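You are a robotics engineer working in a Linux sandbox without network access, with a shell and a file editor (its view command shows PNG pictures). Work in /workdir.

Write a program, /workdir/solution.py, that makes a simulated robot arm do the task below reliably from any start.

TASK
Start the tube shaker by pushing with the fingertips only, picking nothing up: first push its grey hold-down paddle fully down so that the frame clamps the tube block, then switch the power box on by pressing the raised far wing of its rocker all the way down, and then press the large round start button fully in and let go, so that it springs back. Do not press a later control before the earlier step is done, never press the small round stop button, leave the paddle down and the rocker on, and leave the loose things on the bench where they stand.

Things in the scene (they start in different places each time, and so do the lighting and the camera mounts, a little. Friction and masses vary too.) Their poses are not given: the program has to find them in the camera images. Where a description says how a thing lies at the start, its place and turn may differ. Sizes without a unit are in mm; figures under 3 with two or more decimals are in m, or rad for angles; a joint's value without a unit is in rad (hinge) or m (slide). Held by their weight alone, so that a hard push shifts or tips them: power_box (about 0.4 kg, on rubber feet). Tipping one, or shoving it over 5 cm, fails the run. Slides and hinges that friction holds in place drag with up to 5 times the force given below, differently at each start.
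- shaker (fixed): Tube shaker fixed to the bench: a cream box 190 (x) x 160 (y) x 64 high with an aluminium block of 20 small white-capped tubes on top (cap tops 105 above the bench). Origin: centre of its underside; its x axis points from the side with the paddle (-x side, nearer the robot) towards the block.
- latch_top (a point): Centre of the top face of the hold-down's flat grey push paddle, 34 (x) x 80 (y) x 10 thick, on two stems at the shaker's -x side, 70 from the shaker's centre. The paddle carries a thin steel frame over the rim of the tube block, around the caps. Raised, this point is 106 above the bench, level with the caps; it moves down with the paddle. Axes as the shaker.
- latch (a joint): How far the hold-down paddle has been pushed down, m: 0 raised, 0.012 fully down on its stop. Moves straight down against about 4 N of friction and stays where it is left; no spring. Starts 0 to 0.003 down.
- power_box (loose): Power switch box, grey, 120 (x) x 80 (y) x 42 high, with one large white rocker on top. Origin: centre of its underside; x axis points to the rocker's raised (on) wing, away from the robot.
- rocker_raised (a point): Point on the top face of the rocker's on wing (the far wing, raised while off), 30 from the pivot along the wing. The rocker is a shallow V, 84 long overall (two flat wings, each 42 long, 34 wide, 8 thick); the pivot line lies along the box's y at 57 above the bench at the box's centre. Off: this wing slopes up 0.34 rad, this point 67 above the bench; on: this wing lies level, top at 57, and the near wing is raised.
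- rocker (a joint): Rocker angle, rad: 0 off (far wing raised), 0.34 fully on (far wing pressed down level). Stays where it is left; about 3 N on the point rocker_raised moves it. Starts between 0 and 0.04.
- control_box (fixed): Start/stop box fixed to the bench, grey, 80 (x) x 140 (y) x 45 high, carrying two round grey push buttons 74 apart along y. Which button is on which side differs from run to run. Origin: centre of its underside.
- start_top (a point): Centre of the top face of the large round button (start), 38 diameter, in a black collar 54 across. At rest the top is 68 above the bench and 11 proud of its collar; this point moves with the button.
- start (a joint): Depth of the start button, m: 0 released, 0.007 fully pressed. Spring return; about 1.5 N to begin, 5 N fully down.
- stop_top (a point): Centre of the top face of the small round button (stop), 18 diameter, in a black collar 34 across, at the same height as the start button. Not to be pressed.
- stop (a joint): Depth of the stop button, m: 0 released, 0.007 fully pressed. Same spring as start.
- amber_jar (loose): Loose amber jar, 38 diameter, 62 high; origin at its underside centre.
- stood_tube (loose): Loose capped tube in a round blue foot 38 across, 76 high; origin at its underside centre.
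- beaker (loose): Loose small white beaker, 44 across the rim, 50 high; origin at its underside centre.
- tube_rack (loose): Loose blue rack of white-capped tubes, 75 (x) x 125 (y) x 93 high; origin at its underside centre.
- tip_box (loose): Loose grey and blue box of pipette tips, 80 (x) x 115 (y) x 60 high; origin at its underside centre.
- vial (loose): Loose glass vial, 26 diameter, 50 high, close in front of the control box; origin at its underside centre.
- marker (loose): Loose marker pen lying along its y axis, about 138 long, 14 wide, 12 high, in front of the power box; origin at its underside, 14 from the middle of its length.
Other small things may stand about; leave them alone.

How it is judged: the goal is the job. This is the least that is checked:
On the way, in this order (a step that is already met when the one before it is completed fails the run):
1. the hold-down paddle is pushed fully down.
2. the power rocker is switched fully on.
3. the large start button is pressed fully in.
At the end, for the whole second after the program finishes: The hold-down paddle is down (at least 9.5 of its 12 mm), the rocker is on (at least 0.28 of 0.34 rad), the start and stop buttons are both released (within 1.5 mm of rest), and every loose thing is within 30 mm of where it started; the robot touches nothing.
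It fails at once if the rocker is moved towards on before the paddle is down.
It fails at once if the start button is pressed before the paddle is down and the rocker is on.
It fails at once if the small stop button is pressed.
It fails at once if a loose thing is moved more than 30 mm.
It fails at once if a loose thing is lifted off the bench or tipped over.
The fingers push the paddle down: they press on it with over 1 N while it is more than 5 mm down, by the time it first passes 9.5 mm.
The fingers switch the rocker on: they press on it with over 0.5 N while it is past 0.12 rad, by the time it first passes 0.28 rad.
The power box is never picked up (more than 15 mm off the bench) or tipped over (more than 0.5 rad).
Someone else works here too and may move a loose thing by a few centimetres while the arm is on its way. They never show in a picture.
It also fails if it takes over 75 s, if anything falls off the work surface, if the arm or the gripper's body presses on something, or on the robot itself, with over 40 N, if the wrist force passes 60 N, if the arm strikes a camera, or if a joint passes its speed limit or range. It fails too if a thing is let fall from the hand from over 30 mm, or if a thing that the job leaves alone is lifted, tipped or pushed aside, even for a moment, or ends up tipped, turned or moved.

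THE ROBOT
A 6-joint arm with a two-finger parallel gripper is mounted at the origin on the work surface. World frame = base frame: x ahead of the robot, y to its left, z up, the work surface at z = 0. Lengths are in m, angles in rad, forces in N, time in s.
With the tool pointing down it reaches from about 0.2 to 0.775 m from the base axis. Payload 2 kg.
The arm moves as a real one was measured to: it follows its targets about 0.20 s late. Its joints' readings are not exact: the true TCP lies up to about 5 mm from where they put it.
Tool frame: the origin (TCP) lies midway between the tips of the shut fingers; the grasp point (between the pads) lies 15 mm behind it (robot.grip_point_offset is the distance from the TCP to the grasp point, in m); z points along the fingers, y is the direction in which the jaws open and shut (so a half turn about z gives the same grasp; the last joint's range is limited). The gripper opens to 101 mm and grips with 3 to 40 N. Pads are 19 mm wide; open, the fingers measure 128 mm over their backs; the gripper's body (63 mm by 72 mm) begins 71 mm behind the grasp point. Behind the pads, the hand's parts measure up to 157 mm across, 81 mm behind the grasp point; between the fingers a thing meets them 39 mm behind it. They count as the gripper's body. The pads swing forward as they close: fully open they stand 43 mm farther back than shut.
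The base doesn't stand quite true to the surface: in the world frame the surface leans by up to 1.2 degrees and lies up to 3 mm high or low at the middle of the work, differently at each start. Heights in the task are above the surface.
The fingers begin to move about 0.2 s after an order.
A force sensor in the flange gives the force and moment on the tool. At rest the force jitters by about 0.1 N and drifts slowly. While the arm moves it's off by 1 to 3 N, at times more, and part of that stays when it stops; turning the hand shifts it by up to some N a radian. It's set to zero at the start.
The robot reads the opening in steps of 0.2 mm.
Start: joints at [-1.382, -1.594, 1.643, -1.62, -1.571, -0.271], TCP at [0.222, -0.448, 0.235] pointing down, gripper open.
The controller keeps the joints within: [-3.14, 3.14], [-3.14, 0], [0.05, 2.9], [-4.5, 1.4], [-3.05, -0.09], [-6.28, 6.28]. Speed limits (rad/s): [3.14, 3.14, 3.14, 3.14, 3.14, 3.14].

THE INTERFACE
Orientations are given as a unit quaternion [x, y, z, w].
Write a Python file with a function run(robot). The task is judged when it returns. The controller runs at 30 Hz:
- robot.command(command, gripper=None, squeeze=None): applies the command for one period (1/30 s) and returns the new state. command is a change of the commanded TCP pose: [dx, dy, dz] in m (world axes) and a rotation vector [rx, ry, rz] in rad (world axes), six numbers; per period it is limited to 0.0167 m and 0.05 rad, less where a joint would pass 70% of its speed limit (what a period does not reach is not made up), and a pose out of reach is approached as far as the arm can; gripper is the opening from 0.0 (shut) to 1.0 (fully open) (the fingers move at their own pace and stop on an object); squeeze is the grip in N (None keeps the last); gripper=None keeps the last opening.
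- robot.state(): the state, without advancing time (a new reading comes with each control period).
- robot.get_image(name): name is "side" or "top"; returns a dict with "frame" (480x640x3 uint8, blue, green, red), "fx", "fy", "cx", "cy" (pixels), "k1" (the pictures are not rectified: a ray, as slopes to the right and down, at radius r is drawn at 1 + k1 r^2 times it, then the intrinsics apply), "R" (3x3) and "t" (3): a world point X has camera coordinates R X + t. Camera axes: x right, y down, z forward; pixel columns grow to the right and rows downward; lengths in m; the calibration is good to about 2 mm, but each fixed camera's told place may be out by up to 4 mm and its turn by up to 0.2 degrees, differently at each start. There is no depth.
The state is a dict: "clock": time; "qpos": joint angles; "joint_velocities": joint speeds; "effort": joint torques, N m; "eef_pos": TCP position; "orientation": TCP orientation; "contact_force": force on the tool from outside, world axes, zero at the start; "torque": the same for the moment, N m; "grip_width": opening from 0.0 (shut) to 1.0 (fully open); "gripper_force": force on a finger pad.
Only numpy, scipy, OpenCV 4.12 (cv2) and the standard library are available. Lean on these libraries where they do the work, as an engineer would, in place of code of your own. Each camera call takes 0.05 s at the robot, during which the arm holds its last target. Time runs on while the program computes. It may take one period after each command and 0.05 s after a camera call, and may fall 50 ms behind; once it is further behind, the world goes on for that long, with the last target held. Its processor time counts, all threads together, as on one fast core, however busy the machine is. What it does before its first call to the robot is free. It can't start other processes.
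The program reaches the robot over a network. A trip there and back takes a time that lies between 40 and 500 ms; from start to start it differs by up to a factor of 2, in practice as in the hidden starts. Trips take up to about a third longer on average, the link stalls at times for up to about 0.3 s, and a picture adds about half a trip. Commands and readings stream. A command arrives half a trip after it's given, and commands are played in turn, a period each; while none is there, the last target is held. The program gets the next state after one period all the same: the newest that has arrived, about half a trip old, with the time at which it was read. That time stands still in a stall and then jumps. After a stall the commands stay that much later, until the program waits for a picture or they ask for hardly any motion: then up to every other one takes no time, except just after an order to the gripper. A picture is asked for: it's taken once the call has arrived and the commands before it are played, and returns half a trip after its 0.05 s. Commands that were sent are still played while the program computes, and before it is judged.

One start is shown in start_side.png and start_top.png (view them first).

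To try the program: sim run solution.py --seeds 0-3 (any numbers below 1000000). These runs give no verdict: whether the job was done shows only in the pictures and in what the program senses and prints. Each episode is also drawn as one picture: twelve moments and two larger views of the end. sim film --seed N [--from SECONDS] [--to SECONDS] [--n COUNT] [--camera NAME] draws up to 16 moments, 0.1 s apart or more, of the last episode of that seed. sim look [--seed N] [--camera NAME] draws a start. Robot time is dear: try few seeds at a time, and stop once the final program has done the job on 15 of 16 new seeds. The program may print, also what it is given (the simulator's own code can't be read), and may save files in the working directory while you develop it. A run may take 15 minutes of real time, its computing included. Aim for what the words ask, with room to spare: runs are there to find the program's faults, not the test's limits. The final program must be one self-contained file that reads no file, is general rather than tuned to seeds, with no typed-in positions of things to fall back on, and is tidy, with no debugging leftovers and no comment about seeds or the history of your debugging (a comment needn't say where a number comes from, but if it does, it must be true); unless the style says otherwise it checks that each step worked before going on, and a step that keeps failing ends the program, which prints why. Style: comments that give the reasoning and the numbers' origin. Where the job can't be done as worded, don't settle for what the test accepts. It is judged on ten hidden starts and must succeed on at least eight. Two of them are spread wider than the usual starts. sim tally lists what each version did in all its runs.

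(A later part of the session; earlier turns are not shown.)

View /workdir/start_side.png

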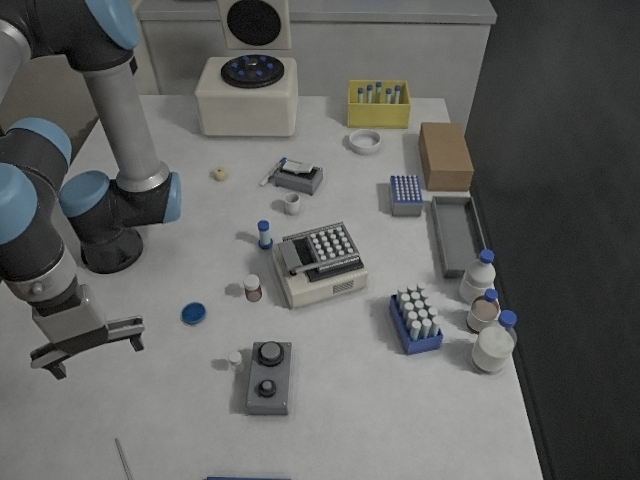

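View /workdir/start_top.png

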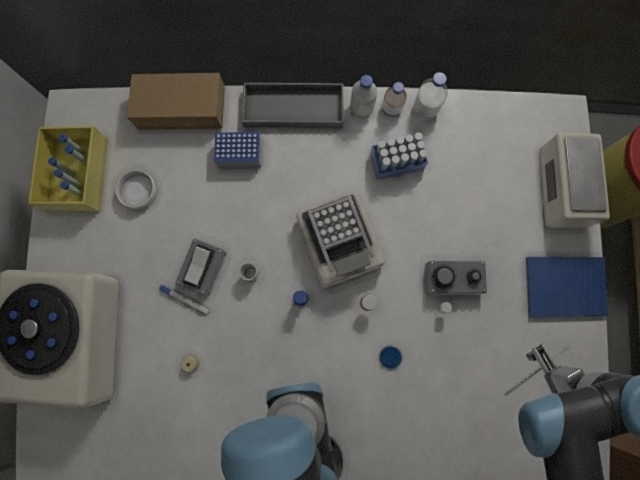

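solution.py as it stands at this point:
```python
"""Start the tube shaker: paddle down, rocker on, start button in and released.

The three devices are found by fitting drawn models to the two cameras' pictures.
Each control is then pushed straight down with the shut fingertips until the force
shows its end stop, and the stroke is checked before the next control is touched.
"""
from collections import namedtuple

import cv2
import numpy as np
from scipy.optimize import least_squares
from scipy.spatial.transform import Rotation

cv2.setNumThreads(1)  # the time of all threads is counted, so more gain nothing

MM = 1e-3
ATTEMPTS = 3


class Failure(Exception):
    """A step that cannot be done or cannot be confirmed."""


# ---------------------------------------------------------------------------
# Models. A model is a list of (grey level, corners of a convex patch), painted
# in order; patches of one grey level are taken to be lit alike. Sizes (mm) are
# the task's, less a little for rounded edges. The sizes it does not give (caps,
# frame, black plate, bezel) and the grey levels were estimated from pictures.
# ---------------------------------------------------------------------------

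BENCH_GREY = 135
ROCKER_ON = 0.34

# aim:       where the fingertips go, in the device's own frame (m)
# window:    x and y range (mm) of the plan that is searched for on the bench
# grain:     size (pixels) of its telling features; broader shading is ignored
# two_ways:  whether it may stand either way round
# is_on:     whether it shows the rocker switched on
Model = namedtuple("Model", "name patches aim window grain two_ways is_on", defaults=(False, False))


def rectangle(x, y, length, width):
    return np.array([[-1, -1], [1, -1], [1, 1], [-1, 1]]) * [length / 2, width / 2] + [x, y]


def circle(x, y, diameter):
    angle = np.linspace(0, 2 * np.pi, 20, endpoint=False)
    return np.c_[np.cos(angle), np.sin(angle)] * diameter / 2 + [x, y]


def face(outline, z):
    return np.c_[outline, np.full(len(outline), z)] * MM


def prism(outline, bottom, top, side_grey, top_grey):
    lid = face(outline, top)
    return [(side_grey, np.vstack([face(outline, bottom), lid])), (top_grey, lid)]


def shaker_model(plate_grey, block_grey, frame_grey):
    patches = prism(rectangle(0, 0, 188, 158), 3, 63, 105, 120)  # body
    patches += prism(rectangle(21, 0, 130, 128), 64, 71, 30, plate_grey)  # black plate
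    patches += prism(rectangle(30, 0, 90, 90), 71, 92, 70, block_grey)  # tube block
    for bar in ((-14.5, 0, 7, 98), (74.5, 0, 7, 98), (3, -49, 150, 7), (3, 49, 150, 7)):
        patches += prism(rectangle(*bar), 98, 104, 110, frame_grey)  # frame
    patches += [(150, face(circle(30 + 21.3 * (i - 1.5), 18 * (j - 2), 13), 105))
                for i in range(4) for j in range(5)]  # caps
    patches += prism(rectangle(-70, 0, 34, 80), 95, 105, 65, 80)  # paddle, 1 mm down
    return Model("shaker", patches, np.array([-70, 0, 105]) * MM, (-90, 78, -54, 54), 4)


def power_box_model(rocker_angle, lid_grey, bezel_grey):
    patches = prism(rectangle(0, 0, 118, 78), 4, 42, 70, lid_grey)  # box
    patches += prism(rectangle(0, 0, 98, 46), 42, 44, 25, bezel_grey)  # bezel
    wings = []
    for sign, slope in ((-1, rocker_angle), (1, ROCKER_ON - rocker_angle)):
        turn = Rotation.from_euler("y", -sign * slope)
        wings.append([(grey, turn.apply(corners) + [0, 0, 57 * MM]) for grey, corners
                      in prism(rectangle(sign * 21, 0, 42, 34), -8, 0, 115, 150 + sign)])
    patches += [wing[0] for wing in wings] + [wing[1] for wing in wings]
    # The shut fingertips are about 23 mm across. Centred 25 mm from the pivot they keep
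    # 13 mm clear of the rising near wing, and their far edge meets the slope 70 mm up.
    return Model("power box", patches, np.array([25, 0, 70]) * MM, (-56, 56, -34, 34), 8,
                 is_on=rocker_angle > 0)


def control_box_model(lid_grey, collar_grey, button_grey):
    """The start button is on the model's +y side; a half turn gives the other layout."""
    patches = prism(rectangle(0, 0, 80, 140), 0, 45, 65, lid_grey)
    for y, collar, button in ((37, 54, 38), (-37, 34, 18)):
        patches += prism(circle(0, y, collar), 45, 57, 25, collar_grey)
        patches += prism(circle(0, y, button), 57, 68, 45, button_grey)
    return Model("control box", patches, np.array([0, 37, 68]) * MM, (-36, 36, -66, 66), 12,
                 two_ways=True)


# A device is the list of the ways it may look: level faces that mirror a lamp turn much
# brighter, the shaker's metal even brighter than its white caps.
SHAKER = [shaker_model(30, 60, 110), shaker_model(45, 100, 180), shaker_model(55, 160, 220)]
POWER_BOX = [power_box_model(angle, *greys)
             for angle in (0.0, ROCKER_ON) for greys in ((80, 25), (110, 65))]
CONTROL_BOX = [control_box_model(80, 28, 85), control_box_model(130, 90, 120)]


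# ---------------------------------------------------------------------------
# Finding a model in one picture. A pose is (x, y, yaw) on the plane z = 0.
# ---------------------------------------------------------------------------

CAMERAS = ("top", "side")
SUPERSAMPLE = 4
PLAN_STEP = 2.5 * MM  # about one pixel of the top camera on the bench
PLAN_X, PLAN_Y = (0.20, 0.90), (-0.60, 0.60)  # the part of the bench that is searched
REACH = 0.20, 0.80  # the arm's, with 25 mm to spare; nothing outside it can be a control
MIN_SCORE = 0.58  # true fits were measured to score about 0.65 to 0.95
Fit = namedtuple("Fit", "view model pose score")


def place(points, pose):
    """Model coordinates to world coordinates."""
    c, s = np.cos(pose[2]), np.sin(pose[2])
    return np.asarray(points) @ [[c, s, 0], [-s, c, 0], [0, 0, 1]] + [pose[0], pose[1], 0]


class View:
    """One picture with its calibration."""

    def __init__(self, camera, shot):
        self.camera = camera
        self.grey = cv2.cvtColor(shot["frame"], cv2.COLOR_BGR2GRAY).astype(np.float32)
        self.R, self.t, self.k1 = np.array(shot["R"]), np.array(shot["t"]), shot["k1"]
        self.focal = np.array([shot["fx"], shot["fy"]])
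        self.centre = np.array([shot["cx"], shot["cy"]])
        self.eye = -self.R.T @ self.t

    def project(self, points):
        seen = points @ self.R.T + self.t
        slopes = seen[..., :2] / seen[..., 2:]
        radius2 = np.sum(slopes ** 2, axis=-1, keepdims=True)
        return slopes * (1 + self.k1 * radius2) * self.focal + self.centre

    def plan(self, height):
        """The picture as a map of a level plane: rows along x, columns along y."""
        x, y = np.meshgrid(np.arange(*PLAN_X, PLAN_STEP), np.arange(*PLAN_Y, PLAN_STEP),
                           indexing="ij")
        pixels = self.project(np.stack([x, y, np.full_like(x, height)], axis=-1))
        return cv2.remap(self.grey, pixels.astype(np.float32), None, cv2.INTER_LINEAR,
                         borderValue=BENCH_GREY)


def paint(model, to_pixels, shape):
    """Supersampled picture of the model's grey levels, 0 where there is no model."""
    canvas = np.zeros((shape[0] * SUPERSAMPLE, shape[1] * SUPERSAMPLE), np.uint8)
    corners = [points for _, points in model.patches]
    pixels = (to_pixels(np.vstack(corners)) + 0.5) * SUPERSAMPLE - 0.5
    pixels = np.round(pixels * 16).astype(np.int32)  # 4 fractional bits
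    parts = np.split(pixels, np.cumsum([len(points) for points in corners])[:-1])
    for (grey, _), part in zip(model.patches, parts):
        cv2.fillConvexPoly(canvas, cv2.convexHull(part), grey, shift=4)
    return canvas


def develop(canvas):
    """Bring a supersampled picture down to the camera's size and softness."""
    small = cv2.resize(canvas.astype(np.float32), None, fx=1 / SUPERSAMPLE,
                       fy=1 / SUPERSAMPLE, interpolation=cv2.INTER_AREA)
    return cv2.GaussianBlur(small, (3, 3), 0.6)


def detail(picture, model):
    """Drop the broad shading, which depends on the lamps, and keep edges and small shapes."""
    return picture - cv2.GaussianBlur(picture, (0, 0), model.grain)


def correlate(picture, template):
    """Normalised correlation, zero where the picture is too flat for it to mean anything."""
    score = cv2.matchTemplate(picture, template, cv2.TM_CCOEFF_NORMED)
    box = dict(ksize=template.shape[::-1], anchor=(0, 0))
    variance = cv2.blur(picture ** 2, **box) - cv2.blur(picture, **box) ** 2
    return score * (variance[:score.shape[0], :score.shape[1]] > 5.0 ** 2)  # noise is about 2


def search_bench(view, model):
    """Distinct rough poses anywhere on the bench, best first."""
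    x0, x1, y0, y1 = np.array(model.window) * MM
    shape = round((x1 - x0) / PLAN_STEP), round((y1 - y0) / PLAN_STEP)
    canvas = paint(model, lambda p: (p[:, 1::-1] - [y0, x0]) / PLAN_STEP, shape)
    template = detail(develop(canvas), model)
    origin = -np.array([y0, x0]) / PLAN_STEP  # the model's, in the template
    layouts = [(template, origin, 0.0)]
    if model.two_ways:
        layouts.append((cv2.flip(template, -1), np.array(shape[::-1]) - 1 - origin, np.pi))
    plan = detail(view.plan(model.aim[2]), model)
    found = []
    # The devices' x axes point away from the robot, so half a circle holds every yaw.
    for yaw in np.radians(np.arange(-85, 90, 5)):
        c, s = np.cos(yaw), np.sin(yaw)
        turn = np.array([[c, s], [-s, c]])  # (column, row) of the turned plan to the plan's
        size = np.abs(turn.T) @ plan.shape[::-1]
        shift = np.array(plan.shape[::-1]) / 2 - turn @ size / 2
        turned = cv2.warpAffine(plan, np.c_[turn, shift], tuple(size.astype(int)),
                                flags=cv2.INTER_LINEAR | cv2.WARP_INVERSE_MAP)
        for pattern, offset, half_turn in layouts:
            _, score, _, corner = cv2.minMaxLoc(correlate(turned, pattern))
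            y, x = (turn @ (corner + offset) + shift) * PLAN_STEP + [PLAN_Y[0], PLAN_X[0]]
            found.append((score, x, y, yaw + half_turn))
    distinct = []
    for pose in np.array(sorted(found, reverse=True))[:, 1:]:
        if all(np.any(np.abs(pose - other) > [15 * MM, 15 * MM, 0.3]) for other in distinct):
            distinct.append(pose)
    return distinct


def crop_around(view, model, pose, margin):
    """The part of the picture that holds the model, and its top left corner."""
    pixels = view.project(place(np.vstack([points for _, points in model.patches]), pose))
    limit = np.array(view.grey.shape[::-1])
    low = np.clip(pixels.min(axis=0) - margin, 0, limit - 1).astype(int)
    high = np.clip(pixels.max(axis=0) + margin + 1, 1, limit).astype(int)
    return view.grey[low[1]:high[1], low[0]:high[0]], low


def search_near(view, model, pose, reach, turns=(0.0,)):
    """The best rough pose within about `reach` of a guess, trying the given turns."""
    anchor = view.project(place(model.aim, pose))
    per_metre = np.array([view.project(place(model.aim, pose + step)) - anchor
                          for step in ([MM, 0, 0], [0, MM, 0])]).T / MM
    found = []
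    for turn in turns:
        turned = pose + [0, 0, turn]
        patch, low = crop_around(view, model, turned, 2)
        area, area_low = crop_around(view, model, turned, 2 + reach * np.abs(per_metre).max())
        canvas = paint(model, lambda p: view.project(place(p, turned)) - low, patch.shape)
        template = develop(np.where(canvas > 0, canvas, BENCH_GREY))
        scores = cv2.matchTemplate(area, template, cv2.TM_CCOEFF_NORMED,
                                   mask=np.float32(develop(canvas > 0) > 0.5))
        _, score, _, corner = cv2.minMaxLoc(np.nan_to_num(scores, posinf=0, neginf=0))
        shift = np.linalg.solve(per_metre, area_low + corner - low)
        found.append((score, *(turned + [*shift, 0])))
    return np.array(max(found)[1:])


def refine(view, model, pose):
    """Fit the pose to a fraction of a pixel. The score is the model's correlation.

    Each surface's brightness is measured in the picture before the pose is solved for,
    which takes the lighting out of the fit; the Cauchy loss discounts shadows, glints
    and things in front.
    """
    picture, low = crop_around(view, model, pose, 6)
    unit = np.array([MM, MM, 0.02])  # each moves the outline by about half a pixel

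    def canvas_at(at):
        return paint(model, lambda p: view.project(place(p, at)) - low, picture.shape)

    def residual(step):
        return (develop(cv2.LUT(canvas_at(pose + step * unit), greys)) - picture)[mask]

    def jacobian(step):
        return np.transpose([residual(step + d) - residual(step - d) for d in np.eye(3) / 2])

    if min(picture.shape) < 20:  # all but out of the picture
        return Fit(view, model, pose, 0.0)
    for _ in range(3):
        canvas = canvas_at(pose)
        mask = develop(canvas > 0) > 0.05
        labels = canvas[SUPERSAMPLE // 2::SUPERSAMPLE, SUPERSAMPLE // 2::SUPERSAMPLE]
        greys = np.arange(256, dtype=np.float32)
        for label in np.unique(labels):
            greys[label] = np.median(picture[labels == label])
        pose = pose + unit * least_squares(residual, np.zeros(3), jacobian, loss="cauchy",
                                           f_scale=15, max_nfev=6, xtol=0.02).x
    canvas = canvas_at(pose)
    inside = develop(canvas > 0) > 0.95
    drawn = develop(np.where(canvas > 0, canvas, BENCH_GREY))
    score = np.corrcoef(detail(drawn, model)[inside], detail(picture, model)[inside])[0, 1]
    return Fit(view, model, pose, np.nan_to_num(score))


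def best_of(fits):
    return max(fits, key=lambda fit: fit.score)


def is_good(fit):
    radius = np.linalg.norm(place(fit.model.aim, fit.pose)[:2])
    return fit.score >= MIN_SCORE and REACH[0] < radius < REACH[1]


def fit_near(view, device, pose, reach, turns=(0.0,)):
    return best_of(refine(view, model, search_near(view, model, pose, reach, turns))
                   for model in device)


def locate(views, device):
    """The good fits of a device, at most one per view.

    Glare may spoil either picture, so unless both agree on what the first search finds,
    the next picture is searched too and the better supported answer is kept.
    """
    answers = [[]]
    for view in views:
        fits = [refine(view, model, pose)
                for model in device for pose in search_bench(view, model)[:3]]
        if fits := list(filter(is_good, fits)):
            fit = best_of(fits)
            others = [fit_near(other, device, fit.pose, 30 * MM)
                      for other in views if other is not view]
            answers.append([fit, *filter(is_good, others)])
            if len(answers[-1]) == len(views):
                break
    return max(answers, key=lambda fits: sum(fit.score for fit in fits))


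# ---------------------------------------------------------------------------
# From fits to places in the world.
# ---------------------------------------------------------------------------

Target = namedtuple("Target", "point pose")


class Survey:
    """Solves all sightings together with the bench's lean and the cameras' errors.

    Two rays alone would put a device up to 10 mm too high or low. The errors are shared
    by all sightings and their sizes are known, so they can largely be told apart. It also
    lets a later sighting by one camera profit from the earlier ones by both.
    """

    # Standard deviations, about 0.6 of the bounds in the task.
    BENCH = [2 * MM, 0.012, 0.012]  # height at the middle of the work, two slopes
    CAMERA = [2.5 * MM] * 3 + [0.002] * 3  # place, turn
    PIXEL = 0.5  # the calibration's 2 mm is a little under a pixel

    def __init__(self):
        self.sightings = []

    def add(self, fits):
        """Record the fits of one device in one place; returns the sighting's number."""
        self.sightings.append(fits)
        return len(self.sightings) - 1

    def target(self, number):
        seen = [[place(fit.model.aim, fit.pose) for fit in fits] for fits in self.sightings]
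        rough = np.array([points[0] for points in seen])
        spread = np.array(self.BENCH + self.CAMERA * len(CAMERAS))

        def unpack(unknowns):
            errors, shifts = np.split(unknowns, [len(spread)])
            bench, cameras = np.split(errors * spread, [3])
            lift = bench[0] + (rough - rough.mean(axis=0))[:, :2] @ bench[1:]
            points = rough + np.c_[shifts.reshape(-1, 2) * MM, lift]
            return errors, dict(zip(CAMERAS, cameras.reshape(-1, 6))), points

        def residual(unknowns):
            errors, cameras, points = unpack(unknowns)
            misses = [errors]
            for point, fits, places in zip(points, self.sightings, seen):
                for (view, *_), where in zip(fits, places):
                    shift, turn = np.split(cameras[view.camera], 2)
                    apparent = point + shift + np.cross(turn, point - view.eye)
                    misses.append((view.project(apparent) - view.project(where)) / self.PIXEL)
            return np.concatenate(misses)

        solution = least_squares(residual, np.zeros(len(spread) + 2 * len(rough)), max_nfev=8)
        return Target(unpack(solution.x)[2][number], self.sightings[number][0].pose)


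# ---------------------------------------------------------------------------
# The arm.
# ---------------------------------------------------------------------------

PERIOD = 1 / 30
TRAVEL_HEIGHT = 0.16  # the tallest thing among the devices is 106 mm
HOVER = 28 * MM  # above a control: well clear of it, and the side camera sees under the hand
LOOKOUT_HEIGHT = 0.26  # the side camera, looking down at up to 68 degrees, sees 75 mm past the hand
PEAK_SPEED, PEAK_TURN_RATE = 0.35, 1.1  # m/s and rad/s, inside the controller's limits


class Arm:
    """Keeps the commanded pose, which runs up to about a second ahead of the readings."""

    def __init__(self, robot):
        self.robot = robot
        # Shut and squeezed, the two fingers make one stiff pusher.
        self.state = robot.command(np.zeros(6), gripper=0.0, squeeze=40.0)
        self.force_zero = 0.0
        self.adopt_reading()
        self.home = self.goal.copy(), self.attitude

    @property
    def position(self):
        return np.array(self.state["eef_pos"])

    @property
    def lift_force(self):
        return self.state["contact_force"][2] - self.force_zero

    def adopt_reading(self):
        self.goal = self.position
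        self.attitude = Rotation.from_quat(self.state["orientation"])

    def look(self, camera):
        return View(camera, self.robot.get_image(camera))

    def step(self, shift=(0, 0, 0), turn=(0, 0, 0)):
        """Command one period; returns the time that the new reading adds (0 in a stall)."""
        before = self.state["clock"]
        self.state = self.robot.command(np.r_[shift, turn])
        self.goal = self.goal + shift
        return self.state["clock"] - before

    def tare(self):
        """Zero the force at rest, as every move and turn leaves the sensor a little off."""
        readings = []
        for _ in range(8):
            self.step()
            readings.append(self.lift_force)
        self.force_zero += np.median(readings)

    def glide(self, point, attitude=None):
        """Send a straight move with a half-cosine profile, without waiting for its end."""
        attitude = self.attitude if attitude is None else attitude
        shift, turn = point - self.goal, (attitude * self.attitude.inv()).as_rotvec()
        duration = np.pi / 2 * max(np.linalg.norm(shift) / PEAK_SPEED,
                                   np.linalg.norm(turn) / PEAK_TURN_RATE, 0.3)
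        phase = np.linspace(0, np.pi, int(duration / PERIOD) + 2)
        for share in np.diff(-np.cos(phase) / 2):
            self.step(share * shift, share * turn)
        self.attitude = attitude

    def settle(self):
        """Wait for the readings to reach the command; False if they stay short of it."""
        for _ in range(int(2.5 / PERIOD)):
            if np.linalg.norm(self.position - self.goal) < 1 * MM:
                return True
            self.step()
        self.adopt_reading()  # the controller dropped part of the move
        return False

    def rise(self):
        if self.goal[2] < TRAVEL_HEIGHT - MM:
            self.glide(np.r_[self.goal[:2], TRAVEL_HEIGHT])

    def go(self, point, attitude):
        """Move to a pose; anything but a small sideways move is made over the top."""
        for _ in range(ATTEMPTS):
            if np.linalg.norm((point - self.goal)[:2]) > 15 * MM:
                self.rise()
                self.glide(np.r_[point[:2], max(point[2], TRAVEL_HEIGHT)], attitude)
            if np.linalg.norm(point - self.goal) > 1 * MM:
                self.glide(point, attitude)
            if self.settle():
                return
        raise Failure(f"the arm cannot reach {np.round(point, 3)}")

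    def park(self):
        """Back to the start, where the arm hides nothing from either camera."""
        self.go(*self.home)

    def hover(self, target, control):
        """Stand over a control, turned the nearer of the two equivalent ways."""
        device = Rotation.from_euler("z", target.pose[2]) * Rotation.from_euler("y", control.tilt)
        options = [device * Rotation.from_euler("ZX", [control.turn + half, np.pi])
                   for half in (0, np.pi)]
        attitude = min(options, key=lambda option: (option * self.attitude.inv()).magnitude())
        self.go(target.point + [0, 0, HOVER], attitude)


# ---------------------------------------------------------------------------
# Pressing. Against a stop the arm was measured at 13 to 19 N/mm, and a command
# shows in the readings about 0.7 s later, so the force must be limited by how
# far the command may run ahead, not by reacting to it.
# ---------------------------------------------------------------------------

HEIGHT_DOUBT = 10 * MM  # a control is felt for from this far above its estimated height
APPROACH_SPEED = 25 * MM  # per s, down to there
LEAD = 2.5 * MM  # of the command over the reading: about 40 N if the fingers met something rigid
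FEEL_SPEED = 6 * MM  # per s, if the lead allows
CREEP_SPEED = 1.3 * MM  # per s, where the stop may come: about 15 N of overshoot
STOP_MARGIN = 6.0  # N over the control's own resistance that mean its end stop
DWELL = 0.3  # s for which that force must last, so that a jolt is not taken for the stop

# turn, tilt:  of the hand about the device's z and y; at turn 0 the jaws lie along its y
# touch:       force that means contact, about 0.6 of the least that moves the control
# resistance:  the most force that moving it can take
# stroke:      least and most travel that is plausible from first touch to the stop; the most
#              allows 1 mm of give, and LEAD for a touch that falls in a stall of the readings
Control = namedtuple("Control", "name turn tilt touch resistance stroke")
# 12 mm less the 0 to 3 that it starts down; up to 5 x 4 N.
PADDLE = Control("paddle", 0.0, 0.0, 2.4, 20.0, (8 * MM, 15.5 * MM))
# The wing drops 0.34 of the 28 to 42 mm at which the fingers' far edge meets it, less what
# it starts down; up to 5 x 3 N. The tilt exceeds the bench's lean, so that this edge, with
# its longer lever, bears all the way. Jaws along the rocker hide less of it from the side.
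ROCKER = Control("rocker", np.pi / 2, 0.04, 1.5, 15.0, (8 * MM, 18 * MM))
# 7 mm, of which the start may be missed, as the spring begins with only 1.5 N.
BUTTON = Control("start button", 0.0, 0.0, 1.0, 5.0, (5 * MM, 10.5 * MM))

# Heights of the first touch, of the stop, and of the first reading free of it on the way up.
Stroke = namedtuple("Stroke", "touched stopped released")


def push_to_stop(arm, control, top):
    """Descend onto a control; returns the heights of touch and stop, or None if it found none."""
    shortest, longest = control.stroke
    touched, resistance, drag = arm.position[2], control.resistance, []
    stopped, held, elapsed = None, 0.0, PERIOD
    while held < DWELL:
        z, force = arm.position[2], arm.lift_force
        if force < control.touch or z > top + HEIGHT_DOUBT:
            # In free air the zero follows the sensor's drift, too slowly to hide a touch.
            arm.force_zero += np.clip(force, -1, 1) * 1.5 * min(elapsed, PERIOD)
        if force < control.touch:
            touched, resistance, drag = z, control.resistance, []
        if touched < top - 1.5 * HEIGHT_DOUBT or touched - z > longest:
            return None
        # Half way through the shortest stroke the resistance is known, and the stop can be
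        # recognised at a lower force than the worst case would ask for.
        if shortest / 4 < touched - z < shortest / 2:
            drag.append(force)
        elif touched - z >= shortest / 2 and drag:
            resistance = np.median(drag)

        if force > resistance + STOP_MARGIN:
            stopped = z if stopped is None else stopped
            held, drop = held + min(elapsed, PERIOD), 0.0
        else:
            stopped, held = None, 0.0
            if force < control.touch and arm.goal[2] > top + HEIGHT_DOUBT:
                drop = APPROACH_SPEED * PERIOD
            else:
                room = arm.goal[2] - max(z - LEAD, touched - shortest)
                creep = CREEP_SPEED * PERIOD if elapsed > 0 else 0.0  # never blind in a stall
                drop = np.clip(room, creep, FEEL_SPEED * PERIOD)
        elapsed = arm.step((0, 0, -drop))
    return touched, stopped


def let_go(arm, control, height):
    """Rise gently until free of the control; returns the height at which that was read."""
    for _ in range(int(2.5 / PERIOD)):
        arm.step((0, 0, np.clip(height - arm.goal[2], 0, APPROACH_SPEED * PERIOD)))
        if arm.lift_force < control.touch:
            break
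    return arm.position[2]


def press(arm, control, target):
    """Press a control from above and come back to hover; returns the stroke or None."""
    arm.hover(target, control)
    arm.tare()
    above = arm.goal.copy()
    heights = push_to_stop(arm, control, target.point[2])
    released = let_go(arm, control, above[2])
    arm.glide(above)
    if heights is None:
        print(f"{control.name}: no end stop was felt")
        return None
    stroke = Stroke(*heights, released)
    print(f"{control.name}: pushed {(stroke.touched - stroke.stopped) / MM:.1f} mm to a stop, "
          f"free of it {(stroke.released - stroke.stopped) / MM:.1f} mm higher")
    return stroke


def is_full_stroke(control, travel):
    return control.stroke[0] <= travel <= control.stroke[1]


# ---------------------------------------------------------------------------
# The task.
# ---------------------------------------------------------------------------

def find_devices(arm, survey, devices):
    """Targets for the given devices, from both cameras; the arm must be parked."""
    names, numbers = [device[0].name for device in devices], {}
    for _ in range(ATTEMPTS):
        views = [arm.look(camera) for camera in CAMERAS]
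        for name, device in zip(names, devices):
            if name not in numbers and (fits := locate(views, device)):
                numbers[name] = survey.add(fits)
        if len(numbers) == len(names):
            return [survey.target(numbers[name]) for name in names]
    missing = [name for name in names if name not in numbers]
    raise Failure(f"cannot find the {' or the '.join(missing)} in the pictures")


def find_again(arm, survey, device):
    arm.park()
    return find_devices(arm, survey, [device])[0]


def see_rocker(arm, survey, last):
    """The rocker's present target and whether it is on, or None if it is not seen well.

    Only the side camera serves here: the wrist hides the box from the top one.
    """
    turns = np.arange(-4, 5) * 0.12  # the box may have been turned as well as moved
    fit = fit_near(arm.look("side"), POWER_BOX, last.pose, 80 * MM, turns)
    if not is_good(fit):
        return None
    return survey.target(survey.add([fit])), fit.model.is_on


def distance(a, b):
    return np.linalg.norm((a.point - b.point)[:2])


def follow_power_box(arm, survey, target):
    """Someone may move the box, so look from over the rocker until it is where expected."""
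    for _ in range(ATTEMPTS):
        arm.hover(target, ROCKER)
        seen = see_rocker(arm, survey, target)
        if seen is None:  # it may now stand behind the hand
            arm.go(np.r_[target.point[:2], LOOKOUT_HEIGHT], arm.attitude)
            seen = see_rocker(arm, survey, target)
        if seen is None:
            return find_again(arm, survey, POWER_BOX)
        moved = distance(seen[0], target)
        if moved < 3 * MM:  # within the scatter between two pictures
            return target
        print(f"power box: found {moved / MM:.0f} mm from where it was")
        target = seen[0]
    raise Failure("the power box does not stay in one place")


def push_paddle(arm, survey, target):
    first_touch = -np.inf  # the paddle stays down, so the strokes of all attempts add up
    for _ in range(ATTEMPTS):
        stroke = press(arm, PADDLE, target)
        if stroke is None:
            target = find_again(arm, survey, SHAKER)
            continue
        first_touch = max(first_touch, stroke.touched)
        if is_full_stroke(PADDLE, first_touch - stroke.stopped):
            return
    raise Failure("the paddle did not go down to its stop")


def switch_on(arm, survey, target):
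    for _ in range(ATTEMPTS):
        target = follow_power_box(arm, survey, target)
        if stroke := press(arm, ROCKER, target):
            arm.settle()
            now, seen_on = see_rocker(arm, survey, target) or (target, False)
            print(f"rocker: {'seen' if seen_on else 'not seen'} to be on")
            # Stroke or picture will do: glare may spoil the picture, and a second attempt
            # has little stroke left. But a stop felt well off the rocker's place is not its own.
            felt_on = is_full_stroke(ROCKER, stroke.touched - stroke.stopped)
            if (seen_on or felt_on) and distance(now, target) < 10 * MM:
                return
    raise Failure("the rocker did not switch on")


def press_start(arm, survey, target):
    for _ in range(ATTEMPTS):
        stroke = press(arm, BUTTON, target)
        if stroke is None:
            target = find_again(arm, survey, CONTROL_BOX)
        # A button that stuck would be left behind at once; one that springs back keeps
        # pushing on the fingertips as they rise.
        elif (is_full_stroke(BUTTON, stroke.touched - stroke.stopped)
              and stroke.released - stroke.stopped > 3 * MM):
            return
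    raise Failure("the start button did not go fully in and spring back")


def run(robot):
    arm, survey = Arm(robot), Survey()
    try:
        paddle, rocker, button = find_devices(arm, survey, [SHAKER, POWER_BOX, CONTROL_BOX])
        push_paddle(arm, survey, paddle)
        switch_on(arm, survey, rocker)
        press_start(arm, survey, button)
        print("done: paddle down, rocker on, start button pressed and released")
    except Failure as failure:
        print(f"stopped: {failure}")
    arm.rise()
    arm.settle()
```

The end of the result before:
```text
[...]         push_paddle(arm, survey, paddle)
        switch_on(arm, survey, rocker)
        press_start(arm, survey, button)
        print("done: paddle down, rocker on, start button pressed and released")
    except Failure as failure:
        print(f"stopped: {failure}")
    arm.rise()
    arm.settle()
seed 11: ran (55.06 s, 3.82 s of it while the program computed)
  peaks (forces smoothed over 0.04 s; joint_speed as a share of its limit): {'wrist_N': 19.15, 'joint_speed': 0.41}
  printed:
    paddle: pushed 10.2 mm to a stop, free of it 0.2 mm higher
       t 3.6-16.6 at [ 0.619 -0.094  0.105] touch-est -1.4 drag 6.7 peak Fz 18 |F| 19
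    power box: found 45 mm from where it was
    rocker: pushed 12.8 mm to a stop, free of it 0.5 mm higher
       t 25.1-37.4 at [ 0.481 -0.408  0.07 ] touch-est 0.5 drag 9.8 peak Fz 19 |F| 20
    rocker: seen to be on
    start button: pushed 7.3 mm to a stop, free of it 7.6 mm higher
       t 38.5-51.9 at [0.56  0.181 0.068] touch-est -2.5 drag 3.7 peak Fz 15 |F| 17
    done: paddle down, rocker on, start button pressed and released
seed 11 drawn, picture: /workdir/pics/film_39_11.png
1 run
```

```bash
cd /workdir; sed -i 's/# true fits were measured to score about 0.65 to 0.95/# a device in clear view was measured to score about 0.65 to 0.95/; s/where the stop may come: about 15 N of overshoot/where the stop may come: up to about 15 N of overshoot/; s/Two rays alone would put a device up to 10 mm too high or low\./Two rays alone can put a device some 10 mm too high or low./' solution.py; sim run solution.py --seeds 5000-5007
```

```text
seed 5000: ran (49.18 s, 3.57 s of it while the program computed)
  peaks (forces smoothed over 0.04 s; joint_speed as a share of its limit): {'wrist_N': 26.3, 'joint_speed': 0.43}
  printed:
    paddle: pushed 10.3 mm to a stop, free of it 0.2 mm higher
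    rocker: pushed 12.7 mm to a stop, free of it 0.5 mm higher
    rocker: seen to be on
    start button: pushed 7.3 mm to a stop, free of it 7.1 mm higher
    done: paddle down, rocker on, start button pressed and released
seed 5001: ran (49.36 s, 3.46 s of it while the program computed)
  peaks (forces smoothed over 0.04 s; joint_speed as a share of its limit): {'wrist_N': 25.81, 'joint_speed': 0.32}
  printed:
    paddle: pushed 10.0 mm to a stop, free of it 0.3 mm higher
    rocker: pushed 11.4 mm to a stop, free of it 0.5 mm higher
    rocker: seen to be on
    start button: pushed 7.5 mm to a stop, free of it 7.7 mm higher
    done: paddle down, rocker on, start button pressed and released
seed 5002: ran (47.65 s, 3.48 s of it while the program computed)
  peaks (forces smoothed over 0.04 s; joint_speed as a share of its limit): {'wrist_N': 23.28, 'joint_speed': 0.46}
  printed:
    paddle: pushed 10.7 mm to a stop, free of it 0.5 mm higher
    rocker: pushed 13.6 mm to a stop, free of it 0.4 mm higher
    rocker: seen to be on
    start button: pushed 7.3 mm to a stop, free of it 8.8 mm higher
    done: paddle down, rocker on, start button pressed and released
seed 5003: ran (48.15 s, 3.2 s of it while the program computed)
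  peaks (forces smoothed over 0.04 s; joint_speed as a share of its limit): {'wrist_N': 26.45, 'joint_speed': 0.52}
  printed:
    paddle: pushed 9.5 mm to a stop, free of it 0.5 mm higher
    rocker: pushed 13.1 mm to a stop, free of it 0.8 mm higher
    rocker: seen to be on
    start button: pushed 7.5 mm to a stop, free of it 6.0 mm higher
    done: paddle down, rocker on, start button pressed and released
seed 5004: ran (52.84 s, 3.56 s of it while the program computed)
  peaks (forces smoothed over 0.04 s; joint_speed as a share of its limit): {'wrist_N': 26.71, 'joint_speed': 0.52}
  printed:
    paddle: pushed 11.4 mm to a stop, free of it 0.3 mm higher
    rocker: pushed 12.6 mm to a stop, free of it 0.5 mm higher
    rocker: seen to be on
    start button: pushed 7.4 mm to a stop, free of it 7.7 mm higher
    done: paddle down, rocker on, start button pressed and released
seed 5005: ran (51.94 s, 3.4 s of it while the program computed)
  peaks (forces smoothed over 0.04 s; joint_speed as a share of its limit): {'wrist_N': 27.1, 'joint_speed': 0.46}
  printed:
    paddle: pushed 12.0 mm to a stop, free of it 0.2 mm higher
    rocker: pushed 12.1 mm to a stop, free of it 1.1 mm higher
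    rocker: seen to be on
    start button: pushed 7.2 mm to a stop, free of it 7.4 mm higher
    done: paddle down, rocker on, start button pressed and released
seed 5006: ran (55.48 s, 3.52 s of it while the program computed)
  peaks (forces smoothed over 0.04 s; joint_speed as a share of its limit): {'wrist_N': 25.39, 'joint_speed': 0.32}
  printed:
    paddle: pushed 11.6 mm to a stop, free of it 0.5 mm higher
    rocker: pushed 11.1 mm to a stop, free of it 0.7 mm higher
    rocker: seen to be on
    start button: pushed 7.3 mm to a stop, free of it 7.3 mm higher
    done: paddle down, rocker on, start button pressed and released
seed 5007: ran (52.61 s, 3.58 s of it while the program computed)
  peaks (forces smoothed over 0.04 s; joint_speed as a share of its limit): {'wrist_N': 26.12, 'joint_speed': 0.46}
  printed:
    paddle: pushed 10.4 mm to a stop, free of it 0.3 mm higher
    rocker: pushed 13.4 mm to a stop, free of it 0.5 mm higher
    rocker: seen to be on
    start button: pushed 7.3 mm to a stop, free of it 7.4 mm higher
    done: paddle down, rocker on, start button pressed and released
seed 5000 drawn, picture: /workdir/pics/film_47_5000.png
seed 5001 drawn, picture: /workdir/pics/film_47_5001.png
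seed 5002 drawn, picture: /workdir/pics/film_47_5002.png
seed 5003 drawn, picture: /workdir/pics/film_47_5003.png
seed 5004 drawn, picture: /workdir/pics/film_47_5004.png
seed 5005 drawn, picture: /workdir/pics/film_47_5005.png
seed 5006 drawn, picture: /workdir/pics/film_47_5006.png
seed 5007 drawn, picture: /workdir/pics/film_47_5007.png
8 run
```

```bash
cd /workdir; sim run solution.py --seeds 5008-5015; sim tally | tail -3
python3 - <<'E'
import cv2,glob,numpy as np
for k,rg in enumerate((range(5000,5008),range(5008,5016))):
    T=[]
    for s in rg:
        im=cv2.imread(glob.glob(f'pics/film_*_{s}.png')[0])
        a=cv2.resize(im[50:210,85:265],(360,320),interpolation=cv2.INTER_CUBIC);b=im[775:1095,770:1130]
        T.append(np.vstack([a,b]))
    cv2.imwrite(f'end{k}.png',np.vstack([np.hstack(T[:4]),np.hstack(T[4:])]))
E
```

View /workdir/end0.png

View /workdir/end1.png

```text
seed 5008: ran (52.32 s, 3.63 s of it while the program computed)
  peaks (forces smoothed over 0.04 s; joint_speed as a share of its limit): {'wrist_N': 26.82, 'joint_speed': 0.43}
  printed:
    paddle: pushed 12.0 mm to a stop, free of it 0.2 mm higher
    rocker: pushed 12.1 mm to a stop, free of it 0.7 mm higher
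    rocker: seen to be on
    start button: pushed 7.3 mm to a stop, free of it 7.6 mm higher
    done: paddle down, rocker on, start button pressed and released
seed 5009: ran (50.41 s, 3.59 s of it while the program computed)
  peaks (forces smoothed over 0.04 s; joint_speed as a share of its limit): {'wrist_N': 22.05, 'joint_speed': 0.37}
  printed:
    paddle: pushed 9.2 mm to a stop, free of it 0.2 mm higher
    rocker: pushed 12.3 mm to a stop, free of it 0.6 mm higher
    rocker: seen to be on
    start button: pushed 7.2 mm to a stop, free of it 6.8 mm higher
    done: paddle down, rocker on, start button pressed and released
seed 5010: ran (45.85 s, 3.45 s of it while the program computed)
  peaks (forces smoothed over 0.04 s; joint_speed as a share of its limit): {'wrist_N': 22.05, 'joint_speed': 0.31}
  printed:
    paddle: pushed 9.8 mm to a stop, free of it 0.3 mm higher
    rocker: pushed 11.9 mm to a stop, free of it 0.6 mm higher
    rocker: seen to be on
    start button: pushed 7.2 mm to a stop, free of it 7.8 mm higher
    done: paddle down, rocker on, start button pressed and released
seed 5011: ran (50.43 s, 3.48 s of it while the program computed)
  peaks (forces smoothed over 0.04 s; joint_speed as a share of its limit): {'wrist_N': 28.33, 'joint_speed': 0.44}
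  printed:
    paddle: pushed 10.6 mm to a stop, free of it 0.2 mm higher
    rocker: pushed 12.5 mm to a stop, free of it 0.6 mm higher
    rocker: seen to be on
    start button: pushed 7.3 mm to a stop, free of it 7.7 mm higher
    done: paddle down, rocker on, start button pressed and released
seed 5012: ran (51.58 s, 3.59 s of it while the program computed)
  peaks (forces smoothed over 0.04 s; joint_speed as a share of its limit): {'wrist_N': 17.46, 'joint_speed': 0.5}
  printed:
    paddle: pushed 11.0 mm to a stop, free of it 0.3 mm higher
    rocker: pushed 12.9 mm to a stop, free of it 0.4 mm higher
    rocker: seen to be on
    start button: pushed 7.2 mm to a stop, free of it 7.2 mm higher
    done: paddle down, rocker on, start button pressed and released
seed 5013: ran (45.16 s, 3.43 s of it while the program computed)
  peaks (forces smoothed over 0.04 s; joint_speed as a share of its limit): {'wrist_N': 25.75, 'joint_speed': 0.22}
  printed:
    paddle: pushed 10.0 mm to a stop, free of it 0.3 mm higher
    rocker: pushed 13.8 mm to a stop, free of it 0.4 mm higher
    rocker: seen to be on
    start button: pushed 7.3 mm to a stop, free of it 7.0 mm higher
    done: paddle down, rocker on, start button pressed and released
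seed 5014: ran (55.48 s, 3.41 s of it while the program computed)
  peaks (forces smoothed over 0.04 s; joint_speed as a share of its limit): {'wrist_N': 29.5, 'joint_speed': 0.47}
  printed:
    paddle: pushed 11.4 mm to a stop, free of it 0.3 mm higher
    rocker: pushed 11.7 mm to a stop, free of it 0.5 mm higher
    rocker: seen to be on
    start button: pushed 7.3 mm to a stop, free of it 7.3 mm higher
    done: paddle down, rocker on, start button pressed and released
seed 5015: ran (54.18 s, 3.38 s of it while the program computed)
  peaks (forces smoothed over 0.04 s; joint_speed as a share of its limit): {'wrist_N': 30.91, 'joint_speed': 0.46}
  printed:
    paddle: pushed 12.0 mm to a stop, free of it 0.3 mm higher
    rocker: pushed 14.8 mm to a stop, free of it 0.6 mm higher
    rocker: seen to be on
    start button: pushed 7.2 mm to a stop, free of it 7.7 mm higher
    done: paddle down, rocker on, start button pressed and released
seed 5008 drawn, picture: /workdir/pics/film_55_5008.png
seed 5009 drawn, picture: /workdir/pics/film_55_5009.png
seed 5010 drawn, picture: /workdir/pics/film_55_5010.png
seed 5011 drawn, picture: /workdir/pics/film_55_5011.png
seed 5012 drawn, picture: /workdir/pics/film_55_5012.png
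seed 5013 drawn, picture: /workdir/pics/film_55_5013.png
seed 5014 drawn, picture: /workdir/pics/film_55_5014.png
seed 5015 drawn, picture: /workdir/pics/film_55_5015.png
8 run
version 7, devC.py: 1 runs, on seeds 9; peak wrist force 35 N, highest fall 0 mm, largest shift of a thing to be left alone 0 mm
version 8, devA.py: 1 runs, on seeds 11; peak wrist force 19 N, highest fall 0 mm, largest shift of a thing to be left alone 0 mm
version 9, solution.py as it stands: 16 runs, on seeds 5000-5015; peak wrist force 31 N, highest fall 0 mm, largest shift of a thing to be left alone 0 mm
```

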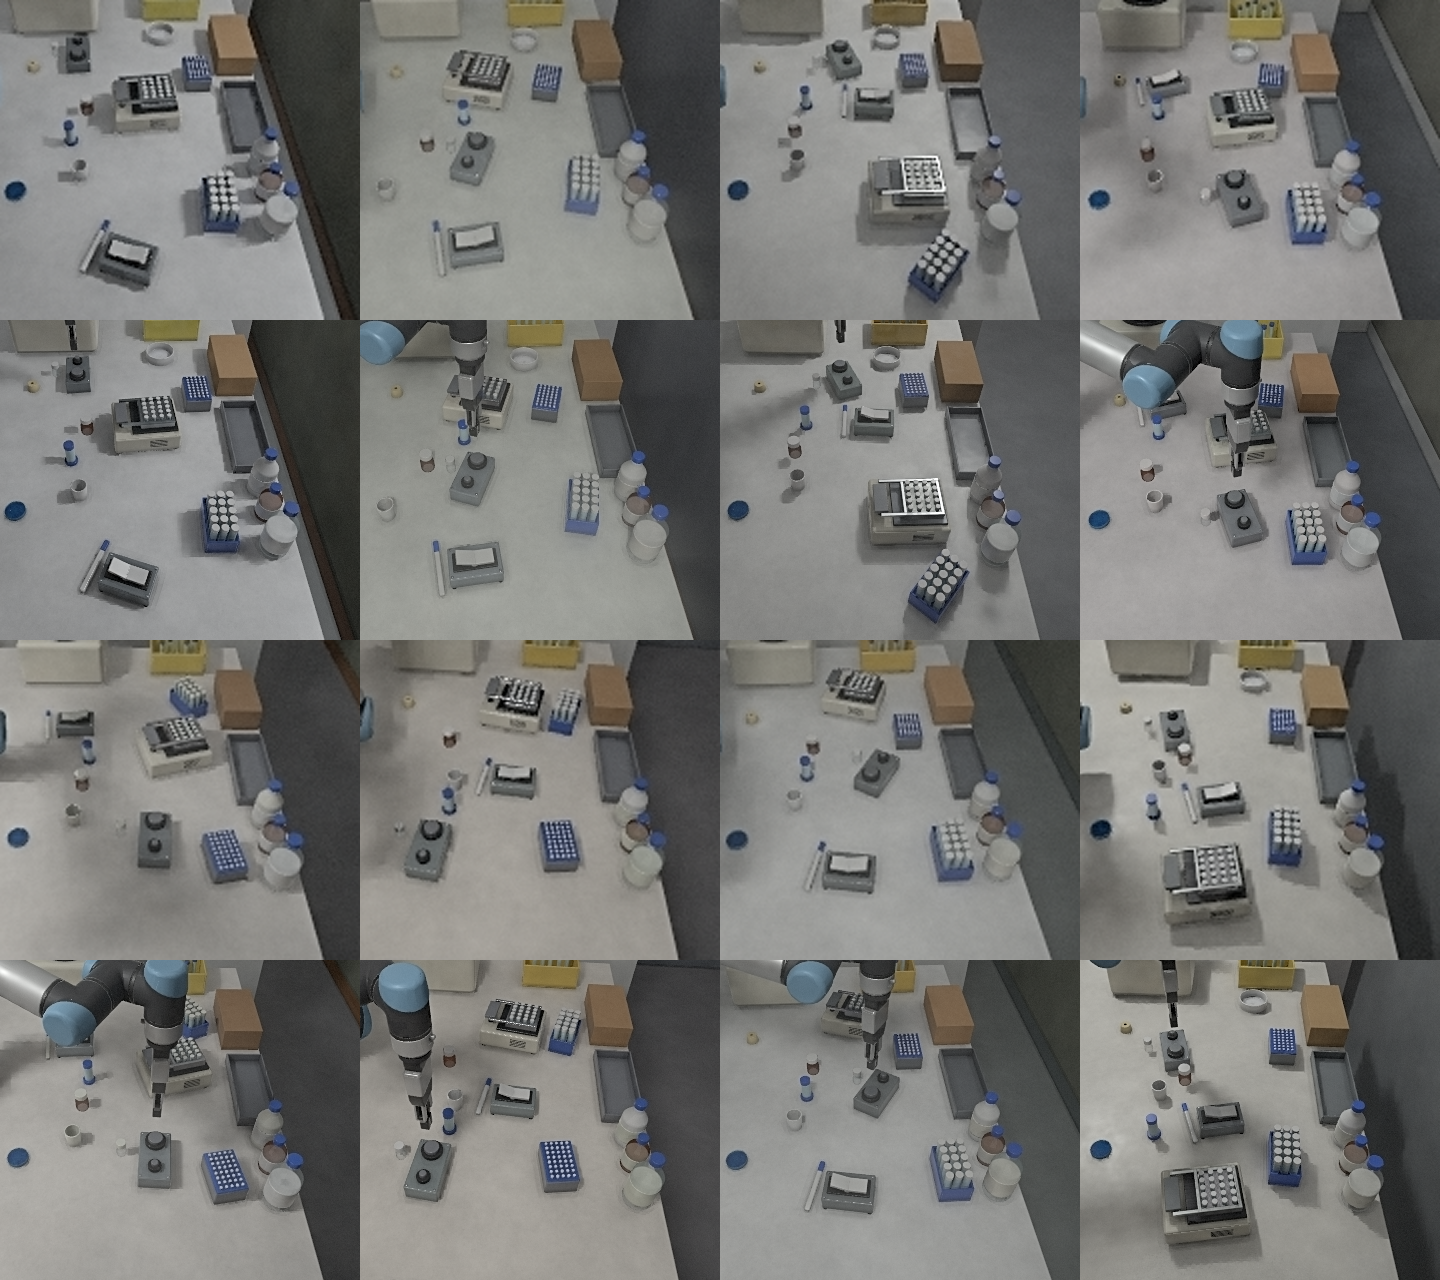

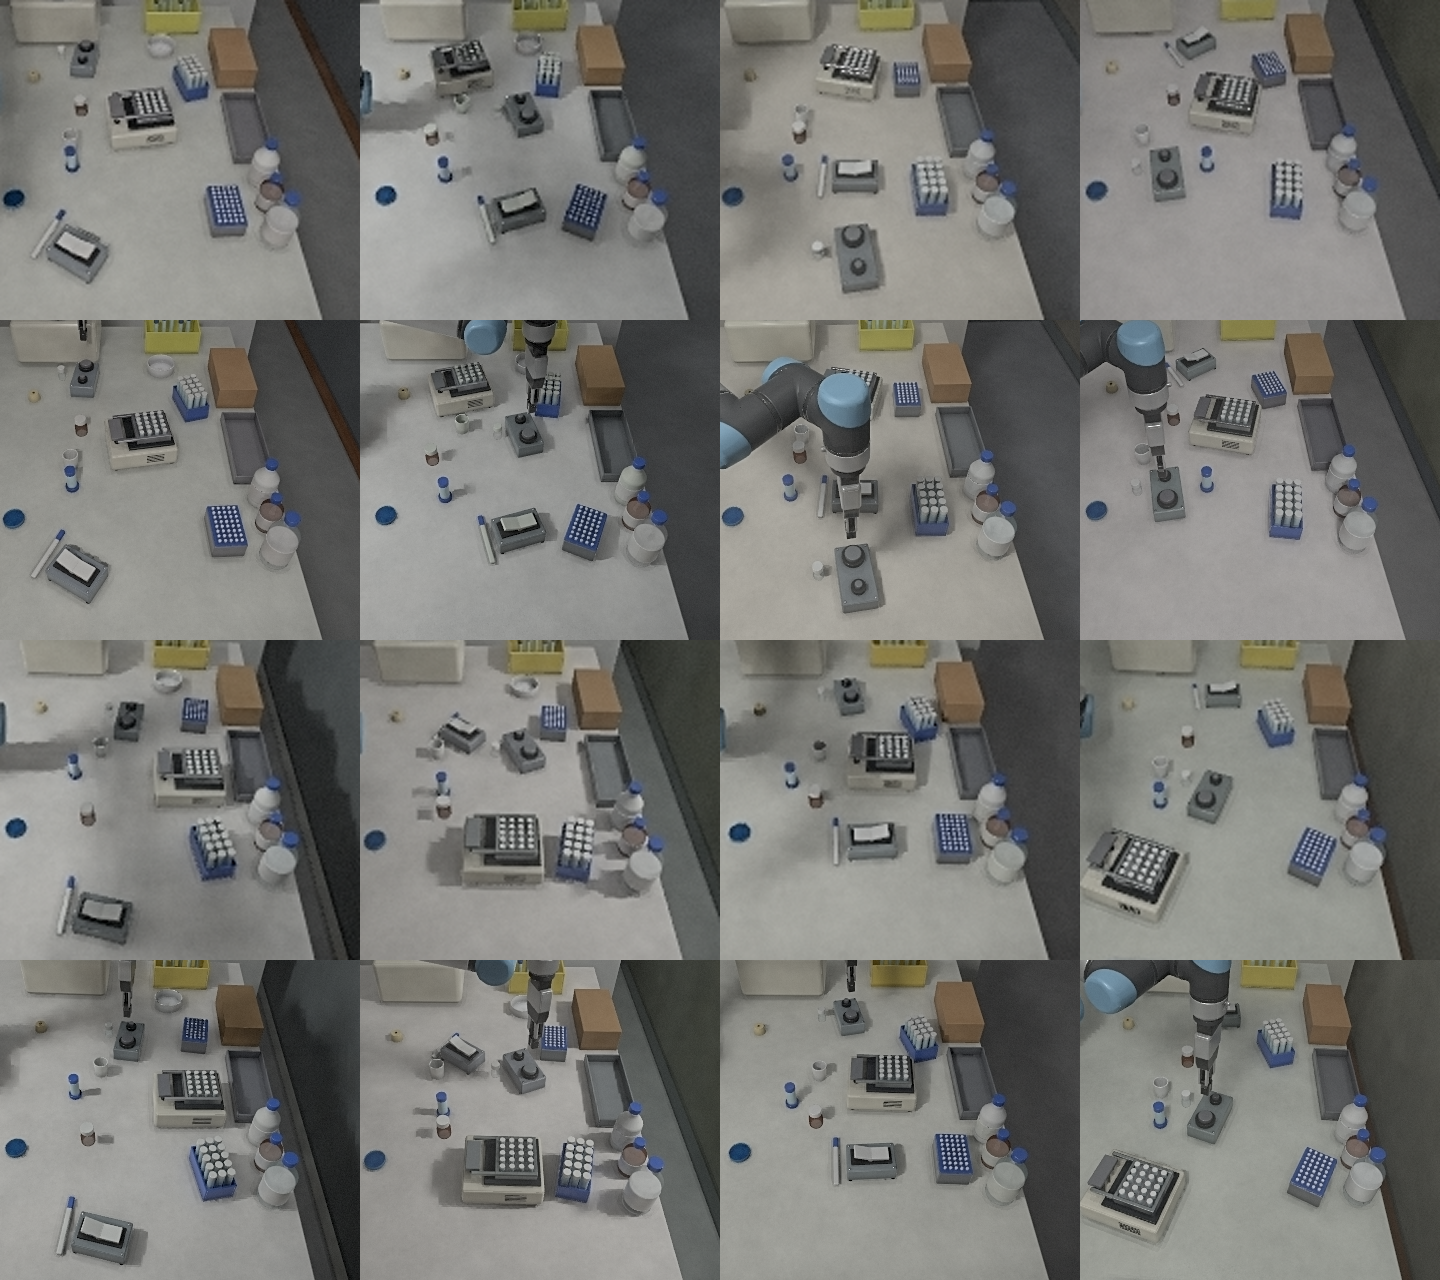

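```bash
cd /workdir; mkdir -p dev; for f in *; do case $f in solution.py|start_*.png|pics|dev) ;; *) mv "$f" dev/;; esac; done; ls; grep -nE "seed|open\(|pickle" solution.py; sim tally | tail -1
```

```text
dev
pics
solution.py
start_side.png
start_top.png
version 9, solution.py as it stands: 16 runs, on seeds 5000-5015; peak wrist force 31 N, highest fall 0 mm, largest shift of a thing to be left alone 0 mm
```

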